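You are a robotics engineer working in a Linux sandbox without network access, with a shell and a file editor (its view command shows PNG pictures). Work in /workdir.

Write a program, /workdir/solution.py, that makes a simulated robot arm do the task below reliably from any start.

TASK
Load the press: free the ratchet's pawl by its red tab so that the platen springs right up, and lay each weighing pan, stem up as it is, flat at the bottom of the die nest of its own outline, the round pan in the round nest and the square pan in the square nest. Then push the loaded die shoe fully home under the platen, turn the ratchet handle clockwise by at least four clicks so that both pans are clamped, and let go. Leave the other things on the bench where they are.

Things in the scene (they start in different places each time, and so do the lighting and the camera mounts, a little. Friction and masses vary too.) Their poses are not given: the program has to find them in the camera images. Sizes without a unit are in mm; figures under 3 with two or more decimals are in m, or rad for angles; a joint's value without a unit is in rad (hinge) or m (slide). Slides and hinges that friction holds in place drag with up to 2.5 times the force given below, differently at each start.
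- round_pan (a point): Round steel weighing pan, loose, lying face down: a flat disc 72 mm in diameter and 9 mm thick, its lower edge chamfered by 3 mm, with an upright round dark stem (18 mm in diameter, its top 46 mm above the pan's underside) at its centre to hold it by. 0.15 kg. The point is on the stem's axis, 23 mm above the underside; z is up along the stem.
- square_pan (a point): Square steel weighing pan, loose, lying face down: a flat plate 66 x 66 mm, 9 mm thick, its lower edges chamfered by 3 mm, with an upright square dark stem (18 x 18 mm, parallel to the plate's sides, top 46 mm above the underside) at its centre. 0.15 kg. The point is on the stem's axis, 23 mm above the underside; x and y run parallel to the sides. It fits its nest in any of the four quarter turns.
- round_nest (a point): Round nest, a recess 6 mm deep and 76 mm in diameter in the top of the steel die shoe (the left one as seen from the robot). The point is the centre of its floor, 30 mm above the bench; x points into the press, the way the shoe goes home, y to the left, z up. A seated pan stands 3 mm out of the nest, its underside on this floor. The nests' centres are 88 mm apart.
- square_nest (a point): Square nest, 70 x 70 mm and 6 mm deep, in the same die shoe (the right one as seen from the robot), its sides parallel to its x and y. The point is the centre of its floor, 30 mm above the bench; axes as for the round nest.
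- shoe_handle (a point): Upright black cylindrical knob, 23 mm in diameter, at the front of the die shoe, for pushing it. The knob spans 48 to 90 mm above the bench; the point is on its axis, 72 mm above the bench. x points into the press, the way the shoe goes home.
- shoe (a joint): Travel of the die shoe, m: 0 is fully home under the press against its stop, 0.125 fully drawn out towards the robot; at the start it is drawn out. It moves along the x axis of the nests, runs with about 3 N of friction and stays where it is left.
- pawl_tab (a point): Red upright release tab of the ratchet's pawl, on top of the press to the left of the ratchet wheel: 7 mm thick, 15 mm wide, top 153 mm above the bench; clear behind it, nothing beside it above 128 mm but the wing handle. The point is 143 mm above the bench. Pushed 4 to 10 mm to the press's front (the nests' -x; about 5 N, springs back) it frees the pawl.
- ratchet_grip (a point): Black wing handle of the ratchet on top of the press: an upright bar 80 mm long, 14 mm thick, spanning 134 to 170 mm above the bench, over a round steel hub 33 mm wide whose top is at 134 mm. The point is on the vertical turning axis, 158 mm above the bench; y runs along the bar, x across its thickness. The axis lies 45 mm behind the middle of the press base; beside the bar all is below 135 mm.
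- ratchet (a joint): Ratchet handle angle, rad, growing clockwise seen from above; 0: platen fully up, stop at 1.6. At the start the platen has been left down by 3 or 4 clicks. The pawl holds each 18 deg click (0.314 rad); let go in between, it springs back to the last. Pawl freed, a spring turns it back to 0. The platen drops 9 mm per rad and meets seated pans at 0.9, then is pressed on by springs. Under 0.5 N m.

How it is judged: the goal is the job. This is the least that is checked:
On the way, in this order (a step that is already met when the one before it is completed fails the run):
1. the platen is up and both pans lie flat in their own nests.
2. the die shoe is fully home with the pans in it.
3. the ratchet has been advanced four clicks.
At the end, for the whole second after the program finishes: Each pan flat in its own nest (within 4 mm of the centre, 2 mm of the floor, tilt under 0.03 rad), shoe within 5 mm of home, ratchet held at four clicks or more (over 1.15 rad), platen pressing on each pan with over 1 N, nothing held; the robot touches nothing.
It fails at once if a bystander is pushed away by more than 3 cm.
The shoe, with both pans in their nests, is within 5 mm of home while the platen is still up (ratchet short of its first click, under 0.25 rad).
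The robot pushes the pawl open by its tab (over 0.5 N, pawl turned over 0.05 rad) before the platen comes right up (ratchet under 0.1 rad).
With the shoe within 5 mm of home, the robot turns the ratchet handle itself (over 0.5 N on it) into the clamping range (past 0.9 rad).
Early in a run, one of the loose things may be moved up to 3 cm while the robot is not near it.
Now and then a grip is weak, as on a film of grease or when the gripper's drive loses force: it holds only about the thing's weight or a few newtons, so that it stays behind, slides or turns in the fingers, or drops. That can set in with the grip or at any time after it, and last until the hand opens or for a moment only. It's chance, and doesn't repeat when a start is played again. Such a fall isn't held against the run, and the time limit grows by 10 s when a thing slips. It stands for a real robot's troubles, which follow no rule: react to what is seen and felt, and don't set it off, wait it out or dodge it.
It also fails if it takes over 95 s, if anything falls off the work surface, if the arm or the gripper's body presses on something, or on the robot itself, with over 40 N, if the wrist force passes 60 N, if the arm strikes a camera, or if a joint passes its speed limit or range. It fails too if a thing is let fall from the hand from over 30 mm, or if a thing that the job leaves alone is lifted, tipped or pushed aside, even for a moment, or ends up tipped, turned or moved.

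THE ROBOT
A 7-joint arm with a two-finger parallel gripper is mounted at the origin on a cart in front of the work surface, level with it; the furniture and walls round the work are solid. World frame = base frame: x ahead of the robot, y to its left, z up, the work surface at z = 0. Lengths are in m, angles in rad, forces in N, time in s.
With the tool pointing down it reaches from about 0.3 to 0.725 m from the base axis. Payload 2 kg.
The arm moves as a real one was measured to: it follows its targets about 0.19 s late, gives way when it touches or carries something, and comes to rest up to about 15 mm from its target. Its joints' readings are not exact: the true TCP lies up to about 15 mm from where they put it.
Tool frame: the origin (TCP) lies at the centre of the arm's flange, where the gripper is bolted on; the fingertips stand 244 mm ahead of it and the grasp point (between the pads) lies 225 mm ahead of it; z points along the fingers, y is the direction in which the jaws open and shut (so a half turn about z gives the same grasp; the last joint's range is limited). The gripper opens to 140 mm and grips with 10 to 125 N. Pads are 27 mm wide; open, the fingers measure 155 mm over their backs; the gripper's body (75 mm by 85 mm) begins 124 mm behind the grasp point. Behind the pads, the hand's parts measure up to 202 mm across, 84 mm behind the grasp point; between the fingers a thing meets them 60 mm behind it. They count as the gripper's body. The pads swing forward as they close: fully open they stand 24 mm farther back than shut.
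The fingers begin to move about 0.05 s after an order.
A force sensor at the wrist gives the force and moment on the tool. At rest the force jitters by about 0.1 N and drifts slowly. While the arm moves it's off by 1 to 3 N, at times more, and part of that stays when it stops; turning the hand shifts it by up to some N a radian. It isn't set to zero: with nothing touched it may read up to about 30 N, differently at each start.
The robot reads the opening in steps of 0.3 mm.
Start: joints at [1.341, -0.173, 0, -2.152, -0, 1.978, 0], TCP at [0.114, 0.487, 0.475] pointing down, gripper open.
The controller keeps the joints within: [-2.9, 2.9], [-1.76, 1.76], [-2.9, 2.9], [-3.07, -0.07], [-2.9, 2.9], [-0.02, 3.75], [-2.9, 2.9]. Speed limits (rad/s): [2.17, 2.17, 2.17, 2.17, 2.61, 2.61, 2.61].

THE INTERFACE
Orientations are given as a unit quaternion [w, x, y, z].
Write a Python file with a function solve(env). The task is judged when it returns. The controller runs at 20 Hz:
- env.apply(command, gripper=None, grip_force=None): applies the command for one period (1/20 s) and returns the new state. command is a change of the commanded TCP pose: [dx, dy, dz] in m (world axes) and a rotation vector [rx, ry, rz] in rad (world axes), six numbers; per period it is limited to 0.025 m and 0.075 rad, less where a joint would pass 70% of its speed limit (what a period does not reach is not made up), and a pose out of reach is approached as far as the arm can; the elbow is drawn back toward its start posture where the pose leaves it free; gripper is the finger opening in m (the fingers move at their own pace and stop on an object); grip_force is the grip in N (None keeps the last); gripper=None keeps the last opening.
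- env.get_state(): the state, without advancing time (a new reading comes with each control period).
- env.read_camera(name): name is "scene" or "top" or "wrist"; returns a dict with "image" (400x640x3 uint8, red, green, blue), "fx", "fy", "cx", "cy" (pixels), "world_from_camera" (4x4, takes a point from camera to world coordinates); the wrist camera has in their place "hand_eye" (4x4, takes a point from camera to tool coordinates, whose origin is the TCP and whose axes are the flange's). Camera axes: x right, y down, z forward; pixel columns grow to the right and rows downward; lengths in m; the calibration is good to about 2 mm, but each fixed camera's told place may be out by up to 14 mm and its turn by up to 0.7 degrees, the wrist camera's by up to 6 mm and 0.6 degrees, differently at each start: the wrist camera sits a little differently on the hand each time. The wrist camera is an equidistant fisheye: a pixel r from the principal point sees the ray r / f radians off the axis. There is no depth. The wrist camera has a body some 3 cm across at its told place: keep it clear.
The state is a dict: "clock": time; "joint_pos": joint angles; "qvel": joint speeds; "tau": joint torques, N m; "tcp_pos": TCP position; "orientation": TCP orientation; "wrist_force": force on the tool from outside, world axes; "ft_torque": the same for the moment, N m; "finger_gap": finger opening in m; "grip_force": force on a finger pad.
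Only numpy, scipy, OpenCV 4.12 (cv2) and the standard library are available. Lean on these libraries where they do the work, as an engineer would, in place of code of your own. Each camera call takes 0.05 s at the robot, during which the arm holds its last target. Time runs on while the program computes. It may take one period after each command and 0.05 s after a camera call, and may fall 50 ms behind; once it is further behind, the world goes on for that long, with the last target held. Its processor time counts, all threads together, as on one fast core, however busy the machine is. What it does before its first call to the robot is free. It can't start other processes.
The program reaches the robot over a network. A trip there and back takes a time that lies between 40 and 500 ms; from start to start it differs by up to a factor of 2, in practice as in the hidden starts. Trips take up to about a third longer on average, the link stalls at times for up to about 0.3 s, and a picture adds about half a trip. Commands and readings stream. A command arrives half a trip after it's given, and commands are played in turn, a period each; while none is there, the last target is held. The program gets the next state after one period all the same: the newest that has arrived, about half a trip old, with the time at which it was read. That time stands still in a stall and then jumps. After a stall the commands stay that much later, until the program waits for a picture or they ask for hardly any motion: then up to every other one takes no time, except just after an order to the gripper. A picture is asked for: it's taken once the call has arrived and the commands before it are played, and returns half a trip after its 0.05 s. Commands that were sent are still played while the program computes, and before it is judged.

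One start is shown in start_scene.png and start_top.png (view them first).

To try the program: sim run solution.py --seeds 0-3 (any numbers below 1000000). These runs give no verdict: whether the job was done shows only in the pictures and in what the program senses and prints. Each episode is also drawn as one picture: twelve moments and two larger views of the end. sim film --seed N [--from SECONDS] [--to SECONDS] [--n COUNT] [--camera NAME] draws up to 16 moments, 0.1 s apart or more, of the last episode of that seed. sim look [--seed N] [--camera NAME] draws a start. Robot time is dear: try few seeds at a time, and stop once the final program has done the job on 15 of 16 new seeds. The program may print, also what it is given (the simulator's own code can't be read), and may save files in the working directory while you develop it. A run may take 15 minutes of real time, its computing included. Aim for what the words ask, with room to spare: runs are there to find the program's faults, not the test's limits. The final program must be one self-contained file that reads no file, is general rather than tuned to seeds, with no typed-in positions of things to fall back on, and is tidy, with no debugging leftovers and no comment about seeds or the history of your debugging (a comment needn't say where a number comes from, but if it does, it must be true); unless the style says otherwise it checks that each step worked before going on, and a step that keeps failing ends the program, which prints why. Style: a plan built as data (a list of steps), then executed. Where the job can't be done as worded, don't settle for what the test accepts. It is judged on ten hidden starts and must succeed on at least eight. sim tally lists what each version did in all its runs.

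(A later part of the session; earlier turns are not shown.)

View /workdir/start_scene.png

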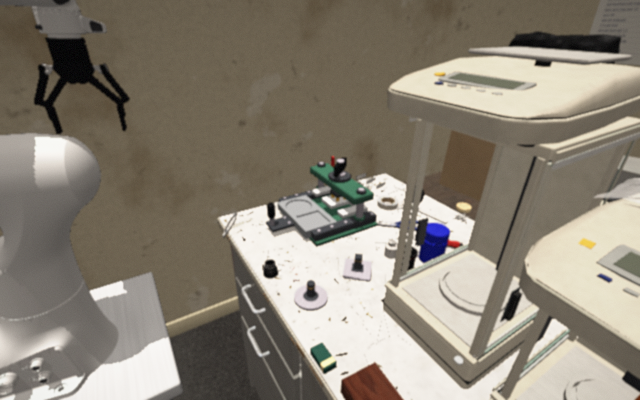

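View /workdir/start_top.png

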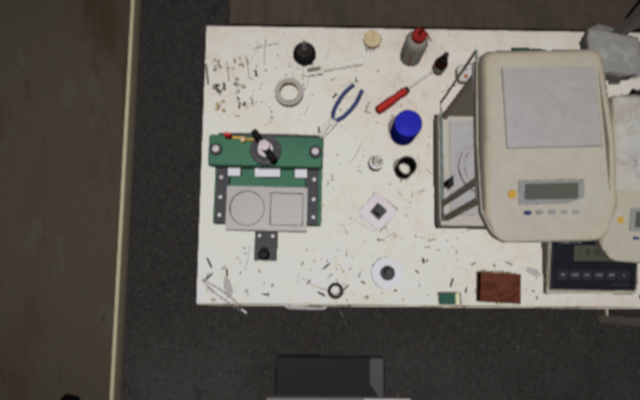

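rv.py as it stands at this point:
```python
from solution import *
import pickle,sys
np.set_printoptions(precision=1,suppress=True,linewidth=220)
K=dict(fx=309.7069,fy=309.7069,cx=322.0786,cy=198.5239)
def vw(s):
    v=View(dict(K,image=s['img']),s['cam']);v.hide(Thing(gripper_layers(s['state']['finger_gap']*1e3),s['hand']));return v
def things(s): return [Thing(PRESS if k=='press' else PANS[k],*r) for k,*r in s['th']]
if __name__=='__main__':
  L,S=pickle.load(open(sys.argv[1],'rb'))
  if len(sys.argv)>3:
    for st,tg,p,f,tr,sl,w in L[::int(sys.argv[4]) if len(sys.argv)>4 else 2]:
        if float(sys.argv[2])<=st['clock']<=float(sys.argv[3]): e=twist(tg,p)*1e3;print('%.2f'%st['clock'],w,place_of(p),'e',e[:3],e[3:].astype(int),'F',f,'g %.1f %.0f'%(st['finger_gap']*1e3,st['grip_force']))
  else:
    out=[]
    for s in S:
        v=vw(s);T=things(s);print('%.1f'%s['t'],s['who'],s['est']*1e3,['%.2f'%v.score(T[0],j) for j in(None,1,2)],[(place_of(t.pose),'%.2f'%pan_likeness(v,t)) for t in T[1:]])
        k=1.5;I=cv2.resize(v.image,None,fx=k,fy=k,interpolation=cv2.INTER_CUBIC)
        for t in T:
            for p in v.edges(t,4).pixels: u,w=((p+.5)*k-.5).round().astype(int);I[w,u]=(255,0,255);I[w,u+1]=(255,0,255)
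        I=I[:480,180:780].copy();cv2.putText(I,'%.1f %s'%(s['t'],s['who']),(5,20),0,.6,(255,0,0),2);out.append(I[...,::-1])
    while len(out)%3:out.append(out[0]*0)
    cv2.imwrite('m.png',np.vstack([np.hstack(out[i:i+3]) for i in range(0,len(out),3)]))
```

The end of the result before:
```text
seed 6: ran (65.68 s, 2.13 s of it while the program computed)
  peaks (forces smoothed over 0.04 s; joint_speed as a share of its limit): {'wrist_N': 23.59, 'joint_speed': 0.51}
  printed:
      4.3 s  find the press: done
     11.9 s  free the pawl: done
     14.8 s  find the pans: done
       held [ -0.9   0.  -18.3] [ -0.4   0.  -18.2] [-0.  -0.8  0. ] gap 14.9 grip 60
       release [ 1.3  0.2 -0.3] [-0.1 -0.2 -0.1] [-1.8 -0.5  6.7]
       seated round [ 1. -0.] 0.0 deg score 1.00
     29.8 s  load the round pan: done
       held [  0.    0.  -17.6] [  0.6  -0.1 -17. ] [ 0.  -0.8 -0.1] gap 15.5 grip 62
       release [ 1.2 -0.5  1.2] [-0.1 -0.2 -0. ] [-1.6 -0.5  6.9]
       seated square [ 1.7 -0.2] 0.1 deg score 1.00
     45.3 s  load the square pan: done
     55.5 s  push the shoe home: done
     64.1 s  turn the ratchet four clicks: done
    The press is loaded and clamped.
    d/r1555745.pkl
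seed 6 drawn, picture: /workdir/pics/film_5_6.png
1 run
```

```bash
cd /workdir; f=d/r1555745.pkl; python3 rv.py $f; python3 rv.py $f 7 11 4;python3 rv.py $f 24 29 4; python3 rv.py $f 47 64 5
```

View /workdir/m.png

View /workdir/pics/film_5_6.png

```text
4.3 find_press [  -1.4    2.1    6.2    3.7    0.6    2.3   -0.     0.4    0.2   -0.8   14.5  -12.    -1.9  669.   138.9  -45.9  120.3 1240.9] ['0.81', '0.66', '1.00'] []
7.0 look [  -1.3    2.1    6.2    3.8    0.3    2.3   -0.     0.9   -0.9   -0.6   15.6  -15.3   -4.6  667.6  138.5  -46.   120.1 1242.2] ['0.78', '0.62', '0.96'] []
11.9 read_ratchet [ -1.3   2.    6.2   3.5   0.3   2.5  -0.    0.7  -0.3  -0.1  15.1 -15.1  -4.8 667.8 139.  -45.3 120.3  -0.7] ['0.77', '0.65', '0.90'] []
14.8 look [ -1.3   2.1   6.1   3.8   0.3   2.5  -0.    1.   -0.5   0.4  15.1 -14.9 -11.4 668.6 139.2 -37.5 120.1  -0.6] ['0.94', '1.00', '0.00'] [(array([ 551.7, -137.6,    0. ]), '0.72'), (array([ 426.4, -102.3,    0. ]), '0.79')]
17.2 look [ -1.4   2.1   6.2   3.9   0.9   2.4  -0.    0.9  -0.2   0.3  14.4 -14.9 -11.3 668.7 139.1 -36.7 120.9  -0.6] ['0.54', '0.57', '0.00'] [(array([ 550.9, -137.4,    0. ]), '0.94')]
23.7 measure_held [ -1.5   2.    6.2   3.7   1.2   2.5  -0.    0.8  -0.9  -0.8  14.5 -15.3  -9.6 668.9 138.5 -38.4 120.   -0.6] ['0.86', '0.92', '0.00'] [(array([548.9, 188.1,  61.7]), '0.95')]
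29.8 check_pan_seated [ -1.5   2.2   6.3   4.3   1.4   2.3  -0.    0.5  -0.9  -0.8  14.2 -14.7  -9.2 669.3 138.4 -39.2 120.   -0.6] ['0.89', '0.93', '0.00'] [(array([552. , 187.2,  30. ]), '0.95'), (array([552.1, 187. ,  30. ]), '0.95')]
32.6 look [ -1.5   2.2   6.3   4.3   1.4   2.3  -0.    0.4  -1.   -0.7  14.2 -14.7  -9.  669.3 138.3 -39.4 120.6  -0.6] ['0.30', '0.30', '0.00'] [(array([ 425.4, -101.8,    0. ]), '0.92')]
38.9 measure_held [ -1.6   2.3   6.4   4.6   1.8   2.1  -0.   -0.   -1.1  -0.7  13.6 -14.2  -8.5 669.4 138.2 -41.8 120.   -0.6] ['0.85', '0.91', '0.00'] [(array([546.8, 100.1,  62.4]), '0.93')]
45.3 check_pan_seated [ -1.6   2.2   6.5   4.4   2.    2.1  -0.   -0.1  -1.2  -0.6  13.4 -14.3  -8.4 669.5 138.1 -41.3 120.1  -0.6] ['0.87', '0.91', '0.00'] [(array([548.8,  98.7,  30. ]), '0.98'), (array([549.3,  98.8,  30. ]), '0.98')]
55.5 check_shoe_home [ -1.7   2.1   6.3   4.    1.8   2.3  -0.   -0.1  -1.   -1.1  14.  -13.6  -8.6 668.8 137.8 -41.2   0.1   7.7] ['0.92', '0.96', '0.91'] []
64.1 read_ratchet [  -1.4    2.1    6.3    3.8    0.5    2.6   -0.    -0.4    0.5   -1.1   15.4  -14.1   -9.7  668.9  139.3  -40.1   -0.2 1240.6] ['0.93', '0.95', '0.96'] []
7.42 free_pawl.move [638.6 218.  112.6] e [ 0.4  0.7 -1.3] [6 6 4] F [-0.2 -0.   0.2] g 140.0 0
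7.62 free_pawl.move [639.1 218.  114. ] e [7.6 0.5 0.4] [2 2 1] F [ 0.1 -0.4 -0. ] g 140.0 0
7.83 free_pawl.move [635.8 217.5 114.1] e [12.1 -0.2  0.9] [-3  0 -4] F [0.4 0.  0.2] g 140.0 0
8.03 free_pawl.move [630.1 216.6 113.4] e [ 8.9 -1.1  0.4] [-8 -4 -4] F [ 0.7 -0.2 -0.4] g 140.0 2
8.23 free_pawl.drive [630.5 216.6 112.6] e [10.8 -1.2 -0.4] [ -7 -14  -3] F [ 2.7 -0.1 -1.1] g 140.0 2
8.43 free_pawl.drive [630.3 216.7 112.5] e [12.6 -1.2 -0.5] [ -6 -16  -2] F [ 3.4  0.2 -1.4] g 140.0 2
8.63 free_pawl.drive [630.  216.8 112.4] e [14.3 -1.2 -0.6] [ -5 -18  -2] F [ 4.1  0.1 -1.6] g 140.0 2
8.82 free_pawl.drive [628.5 217.2 112.5] e [14.8 -0.9 -0.5] [ -4 -16  -1] F [ 4.   0.1 -1.4] g 140.0 2
9.03 carry_out.free_pawl [623.3 218.  112.8] e [11.3 -0.2 -0.2] [ -3 -12  -1] F [ 0.8 -0.3  0. ] g 140.0 1
9.22 carry_out.free_pawl [620.5 217.9 113. ] e [ 8.5 -0.2  0. ] [-2 -9 -1] F [ 1.5 -0.5 -0.7] g 140.0 1
9.43 carry_out.free_pawl [620.1 217.9 113. ] e [ 7.5 -0.2  0. ] [ 0 -8 -1] F [ 1.5 -0.8 -0.8] g 140.0 1
9.62 carry_out.free_pawl [620.1 218.  113. ] e [ 6.8 -0.   0. ] [ 0 -8 -2] F [ 1.6 -0.8  0.1] g 140.0 1
9.81 carry_out.free_pawl [618.8 217.9 113.4] e [ 4.8 -0.2  0.4] [ 0 -3 -2] F [ 1.7 -0.4 -0.5] g 140.0 1
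10.03 free_pawl.move [618.  217.8 113.7] e [ 3.  -0.2  0.7] [ 1  0 -2] F [ 1.5 -0.1 -1.2] g 140.0 1
10.22 free_pawl.move [618.  217.8 113.8] e [-4.1  0.1  0.1] [ 1  0 -2] F [ 1.4  0.2 -1. ] g 140.0 1
10.43 free_pawl.move [621.  217.8 114.6] e [-14.2   0.7  -0.2] [ 1  2 -4] F [ 0.7  0.2 -1.5] g 140.0 1
10.62 free_pawl.move [630.2 216.2 117. ] e [-7.  -0.8  1.7] [ 0  4 -9] F [ 0.7  1.  -0.8] g 140.0 0
10.83 free_pawl.move [635.9 215.1 117.4] e [ -1.2  -1.9 -15.5] [  0   6 -12] F [ 0.  -0.6 -0.2] g 140.0 0
24.12 load_pan.move [549.1 187.4  79.6] e [-1.4 -0.1 -1.3] [3 2 0] F [ 1.3 -2.6 -1.8] g 14.9 60
24.32 load_pan.move [549.4 187.5  79.8] e [-1.3  0.2  6.4] [ 2 -2  0] F [ 1.2 -2.6 -1.5] g 14.9 60
24.53 load_pan.move [548.3 186.3  75.4] e [-2.8 -0.8 12. ] [ 0 -3  0] F [ 1.1 -2.5 -1.4] g 14.9 60
24.73 load_pan.move [548.2 185.1  65.4] e [-3.1 -1.9  6.1] [-2  1 -1] F [ 1.  -2.  -1.4] g 14.9 60
24.93 load_pan.settle [548.6 184.6  58.2] e [-2.7 -2.5 -0.9] [-3  5 -2] F [ 1.2 -2.5 -1.8] g 14.9 60
25.12 load_pan.settle [549.6 184.8  57.4] e [-1.6 -2.2 -1.8] [-4  5 -2] F [ 1.5 -2.3 -1.5] g 14.9 60
25.33 load_pan.settle [550.7 185.4  58.2] e [-0.6 -1.7 -0.9] [-4  3 -1] F [ 1.3 -2.  -1.2] g 14.9 60
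25.52 load_pan.settle [550.9 185.4  58.3] e [-0.4 -1.6 -0.8] [-5  2 -1] F [ 1.4 -2.  -1.2] g 14.9 60
25.73 load_pan.settle [550.9 185.4  58.4] e [-0.3 -1.6 -0.8] [-5  2 -1] F [ 1.3 -2.1 -1.3] g 14.9 60
25.93 load_pan.settle [551.1 185.6  58.4] e [-0.2 -1.4 -0.8] [-5  2 -1] F [ 1.4 -2.2 -1.5] g 14.9 60
26.12 load_pan.settle [551.1 186.   58.4] e [-0.2 -1.1 -0.7] [-4  1 -2] F [ 1.2 -2.1 -1.5] g 14.9 60
26.32 load_pan.settle [551.1 186.2  58.4] e [-0.1 -0.8 -0.7] [-4  1 -3] F [ 1.3 -2.2 -1.7] g 14.9 60
26.53 load_pan.settle [551.2 186.3  58.4] e [-0.1 -0.7 -0.7] [-3  1 -3] F [ 1.2 -2.2 -1.6] g 14.9 60
26.73 load_pan.drive [551.3 186.5  58.4] e [ 0.  -0.5  3.3] [-3  1 -4] F [ 0.1 -0.   0.1] g 14.9 60
26.93 load_pan.drive [551.8 186.6  58.1] e [ 0.5 -0.4  7. ] [-2  0 -3] F [-0.  -0.1  0.2] g 14.9 60
27.12 load_pan.drive [551.9 186.6  54.7] e [ 0.6 -0.4  7.5] [-2 -1 -3] F [ 0.2 -0.1  0.1] g 14.9 60
27.32 load_pan.drive [551.6 186.9  49.9] e [ 0.4 -0.2  6.8] [-1  0 -2] F [ 0.2 -0.4  0.4] g 14.9 60
27.52 load_pan.drive [552.6 187.1  48.2] e [1.3 0.1 9. ] [ 0 -2 -2] F [-0.4 -0.2  2.1] g 14.9 60
27.73 load_pan.wait [552.6 187.2  48. ] e [ 1.3  0.1 11.8] [-1 -3 -2] F [-0.9 -0.2  4.5] g 14.9 61
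27.93 sj.set_jaws [552.6 187.2  47.9] e [ 1.3  0.2 11.7] [-1 -3 -1] F [-2.  -0.7  7.2] g 14.9 61
28.12 sj.set_jaws [552.3 187.2  46.5] e [ 1.1  0.2 10.3] [ 0 -2 -1] F [-1.  -0.4  5.1] g 32.9 0
28.33 load_pan.move [550.  186.5  40.9] e [-1.3 -0.6  4.4] [-1  4 -1] F [0.3 0.1 1.7] g 55.9 0
28.52 load_pan.move [549.6 186.4  40.2] e [-1.6 -0.6 -5.7] [-1  7  0] F [0.4 0.1 1.5] g 55.9 0
28.73 load_pan.move [550.3 186.6  41.6] e [ -0.9  -0.3 -30.5] [-1 10  0] F [-0.  -0.1  0.7] g 55.9 0
28.93 load_pan.move [553.  187.3  56. ] e [  1.9   0.5 -42.2] [0 7 0] F [0.1 0.3 0.1] g 55.9 0
47.23 push_shoe.settle [405.9 147.4  54.2] e [-2.7 -1.5 -3.8] [-2  6  4] F [ 0.4 -0.1  1.5] g 7.9 0
47.47 push_shoe.settle [406.5 147.1  54.4] e [-2.1 -1.8 -3.6] [-1  5  3] F [ 0.4 -0.1  1.7] g 7.9 0
47.73 push_shoe.settle [407.9 147.8  55.4] e [-0.7 -1.1 -2.6] [0 2 2] F [ 0.4 -0.3  1.9] g 7.9 0
47.93 push_shoe.drive [408.4 148.4  55.9] e [-8.2 -0.1 -2.1] [0 2 2] F [-0.   0.   0.1] g 7.9 0
48.23 push_shoe.drive [413.7 149.2  59.2] e [-22.9   1.5   1.2] [ 4 -5  0] F [-0.2  0.1  0.2] g 7.9 0
48.47 push_shoe.drive [419.8 148.7  60.9] e [-36.8   1.8   2.9] [ 5 -6 -6] F [-2.2  0.8 -0.3] g 7.9 2
48.73 push_shoe.drive [429.7 148.2  61.1] e [-46.8   2.2   3.1] [ 3  8 -9] F [-4.3  0.7  1. ] g 7.9 2
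48.97 push_shoe.drive [448.2 147.4  61.1] e [-48.3   2.1   3.1] [ 3 10 -9] F [-3.8 -0.4  0.6] g 7.9 2
49.22 push_shoe.drive [468.3 146.4  61.2] e [-48.2   2.    3.2] [ 2  9 -8] F [-3.8 -0.5  1.6] g 7.9 2
49.47 push_shoe.drive [488.  145.4  61.2] e [-48.5   1.9   3.2] [ 0  8 -6] F [-3.3 -0.6  1.7] g 7.9 2
49.72 push_shoe.drive [507.9 144.5  61.2] e [-48.6   1.7   3.2] [ 0  6 -4] F [-4.2 -1.5  2.1] g 7.9 2
49.97 push_shoe.drive [527.8 143.5  61.2] e [-42.7   1.4   3.2] [ 0  5 -3] F [-3.8 -0.5  1.8] g 7.9 2
50.22 push_shoe.drive [539.8 142.8  61.3] e [-40.7   1.    3.3] [-4 21  0] F [-7.   0.2  3.9] g 7.9 5
50.47 push_shoe.drive [539.5 142.5  61.7] e [-51.    1.2   3.7] [-10  45   3] F [-12.4  -0.2   6.6] g 7.9 6
50.72 push_shoe.move [539.4 142.3  62. ] e [-56.6   1.2   4. ] [-15  62   5] F [-15.9   0.    8.4] g 7.9 8
50.97 push_shoe.move [539.3 142.1  62.3] e [-40.8   0.3   3.8] [-19  78   7] F [-19.5   0.6   9.7] g 7.9 10
51.23 push_shoe.move [539.  142.1  62.2] e [-6.8 -1.1  2.7] [-17  85   5] F [-20.7   0.6  10.8] g 7.9 10
51.48 push_shoe.move [538.8 142.4  61.8] e [ 8.8 -1.5  1.8] [-11  62   6] F [-14.3   0.5  10.1] g 7.9 5
51.71 push_shoe.move [538.9 143.2  60. ] e [ 9.4 -0.7 -2.1] [ 0 13  4] F [-2.4  0.   2. ] g 7.9 0
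51.97 push_shoe.move [531.6 142.8  57.1] e [  2.1  -1.1 -38.8] [3 4 2] F [-0.4  0.5  0.2] g 7.9 0
52.08 push_shoe.move [530.7 142.9  58.2] e [   1.2   -1.  -100.9] [3 3 2] F [-0.5  1.   0.1] g 7.9 0
52.47 push_shoe.move [530.4 143.4  97. ] e [  0.9  -0.5 -95.8] [2 8 3] F [-0.7  0.4 -2.1] g 7.9 0
52.72 push_shoe.move [531.7 144.1 164.9] e [  2.1   0.2 -30.1] [4 4 1] F [-0.3  0.1  1.6] g 7.9 0
52.97 push_shoe.move [531.2 144.1 198.9] e [-5.3  0.5  3.9] [   8   -5 -103] F [-0.4  0.2  2.3] g 10.4 0
53.22 push_shoe.move [530.4 143.8 198.5] e [-23.2   1.    3.5] [   7   -2 -367] F [ 0.1  0.1 -0.2] g 72.0 0
53.48 push_shoe.move [535.3 145.1 195.6] e [-36.8   3.    0.6] [   6    0 -521] F [-0.4  0.2  0.3] g 90.1 0
53.72 push_shoe.move [551.7 145.2 196. ] e [-38.9   3.8   1. ] [   8   -3 -559] F [-1.4  1.4  1.7] g 90.1 0
53.98 push_shoe.move [571.3 142.7 195.9] e [-37.8   2.1   0.9] [   8   -3 -554] F [-0.9  0.3 -0.6] g 90.1 0
54.22 push_shoe.move [589.1 141.6 195.8] e [-35.8   1.7   0.8] [   9   -2 -523] F [-1.2  1.7 -0.1] g 90.1 0
54.47 push_shoe.move [606.8 142.7 195.8] e [-22.6   2.9   0.8] [  12   -1 -305] F [-0.9  1.8 -0. ] g 90.1 0
54.73 push_shoe.settle [622.1 143.1 195.1] e [-7.4  3.4  0.1] [ 15   0 -82] F [-1.8  1.8 -0.1] g 90.1 0
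54.97 push_shoe.settle [627.5 143.4 194.1] e [-2.   3.6 -0.9] [ 16   0 -19] F [-1.7  2.   0.1] g 90.1 0
55.73 go_over.move [628.7 142.4 194.7] e [-0.4 -0.6  0.1] [12  0  1] F [-1.7  2.1  0.1] g 90.1 0
55.98 go_over.move [630.1 142.3 194.7] e [-34.9   4.    8.8] [8 0 6] F [-2.2  2.3  0.2] g 55.9 0
56.23 turn_ratchet.move [656.1 138.8 190.5] e [-12.7   1.    6.2] [ 3 -5  0] F [-1.8  2.6  1. ] g 55.9 0
56.48 turn_ratchet.move [667.6 137.9 181.2] e [-1.2  0.1  7.4] [ 2 -1 -3] F [-0.9  2.3  0.3] g 55.9 0
56.73 turn_ratchet.move [667.3 137.9 177.1] e [-1.5  0.1 22.9] [ 1  1 -3] F [-1.5  2.4  0.6] g 55.9 0
56.98 turn_ratchet.move [668.7 138.  159.5] e [-0.2  0.2 15.8] [ 2  1 -3] F [-0.9  2.4  0.5] g 55.9 0
57.23 turn_ratchet.settle [668.3 137.4 143.1] e [-0.5 -0.4  0.1] [ 1  5 -4] F [-2.   2.1 -0.6] g 55.9 0
57.48 sj.set_jaws [668.5 137.3 141.7] e [-0.3 -0.5 -1.3] [ 1  5 -4] F [-0.  -0.1  0. ] g 55.9 0
57.73 sj.set_jaws [668.9 137.4 141.8] e [ 0.  -0.4 -1.2] [ 1  4 -4] F [-0.  -0.3  0. ] g 25.3 0
57.98 turn_ratchet.move [668.4 137.5 142.2] e [-0.4 -0.3 -0.8] [1 3 0] F [-1.8 -0.7  2. ] g 10.7 91
58.23 turn_ratchet.move [668.4 137.4 142.2] e [-0.4 -0.4 -0.8] [ 1  3 55] F [-1.6 -0.5  1.4] g 10.7 91
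58.48 turn_ratchet.move [668.4 137.4 142.3] e [-0.4 -0.4 -0.7] [ -1   3 217] F [-1.6 -0.3  1.2] g 10.7 91
58.73 turn_ratchet.move [668.4 137.4 142.3] e [-0.4 -0.4 -0.7] [  0   3 286] F [-2.6 -1.3  2.2] g 10.7 91
58.98 turn_ratchet.move [668.2 137.5 142.4] e [-0.6 -0.3 -0.6] [ -1   3 296] F [-2.  -1.3  0.8] g 10.7 91
59.23 turn_ratchet.move [668.1 137.5 142.5] e [-0.8 -0.3 -0.5] [  0   4 290] F [-0.8 -1.3 -1.7] g 10.7 91
59.48 turn_ratchet.move [668.  137.7 142.5] e [-0.9 -0.1 -0.5] [  0   4 298] F [-1.6 -0.8 -0.5] g 10.7 91
59.73 turn_ratchet.move [667.9 137.8 142.5] e [-0.9 -0.  -0.5] [  0   4 269] F [-1.5 -1.7 -1.5] g 10.7 91
59.98 turn_ratchet.move [667.9 137.9 142.5] e [-1.   0.1 -0.5] [ -2   4 127] F [-1.3 -1.9 -1.4] g 10.7 91
60.23 turn_ratchet.wait [667.8 138.  142.5] e [-1.   0.2 -0.5] [-2  3 40] F [-1.2 -1.8 -0.2] g 10.7 91
60.48 turn_ratchet.drive [667.8 138.  142.5] e [-1.   0.2 -0.5] [-2  3 56] F [-1.3 -1.9 -0.9] g 10.7 91
60.73 turn_ratchet.drive [667.8 138.  142.5] e [-1.   0.2 -0.5] [-2  4 82] F [-1.4 -2.  -1.1] g 10.7 91
60.98 turn_ratchet.move [667.8 138.1 142.5] e [-1.   0.3 -0.5] [-2  3 33] F [-1.1 -2.3 -0.7] g 10.7 91
61.23 turn_ratchet.move [667.8 138.2 142.4] e [-1.1  0.4 -0.6] [  0   4 -66] F [-1.3 -3.2  0.6] g 10.7 91
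61.48 turn_ratchet.move [667.8 138.1 142.4] e [-1.1  0.3 -0.6] [  -1    4 -100] F [-1.9 -2.7  1.5] g 10.7 91
61.73 sj.set_jaws [667.8 138.  142.4] e [-1.   0.2 -0.6] [ -2   4 -24] F [-1.4 -2.1  1. ] g 10.7 91
61.98 sj.set_jaws [668.6 137.7 141.6] e [-0.2 -0.1 -1.4] [-1  1 -1] F [ 0.4 -1.8  0.2] g 41.4 0
62.23 turn_ratchet.move [669.7 137.6 141.8] e [ 0.9 -0.2 -3.1] [ 0  0 -1] F [ 1.4 -2.   0. ] g 55.9 0
62.48 turn_ratchet.move [670.1 138.  143.1] e [  1.    0.2 -25.9] [ 0 -2  0] F [ 1.3 -2.  -0.1] g 55.9 0
62.73 turn_ratchet.move [669.8 138.4 160.8] e [  0.4   0.8 -32.3] [ 1 -1  2] F [ 2.1 -1.8 -0.7] g 55.9 0
62.98 turn_ratchet.move [669.6 138.6 191.8] e [-4.2 -0.3 -6.4] [ 4 -3 -2] F [ 0.8 -1.8  1.7] g 55.9 0
63.23 turn_ratchet.settle [670.2 139.1 199.3] e [-13.1  -2.7  -5.7] [  4  -2 -13] F [ 1.  -2.   0.4] g 99.2 0
63.48 turn_ratchet.settle [679.2 143.3 206.5] e [-4.   1.5  1.5] [ 6 -3 -5] F [ 1.8 -1.7  0.2] g 110.0 0
63.73 turn_ratchet.settle [682.5 142.8 205.1] e [-0.8  0.9  0.1] [ 3 -3 -4] F [ 1.6 -2.   0.5] g 110.0 0
```

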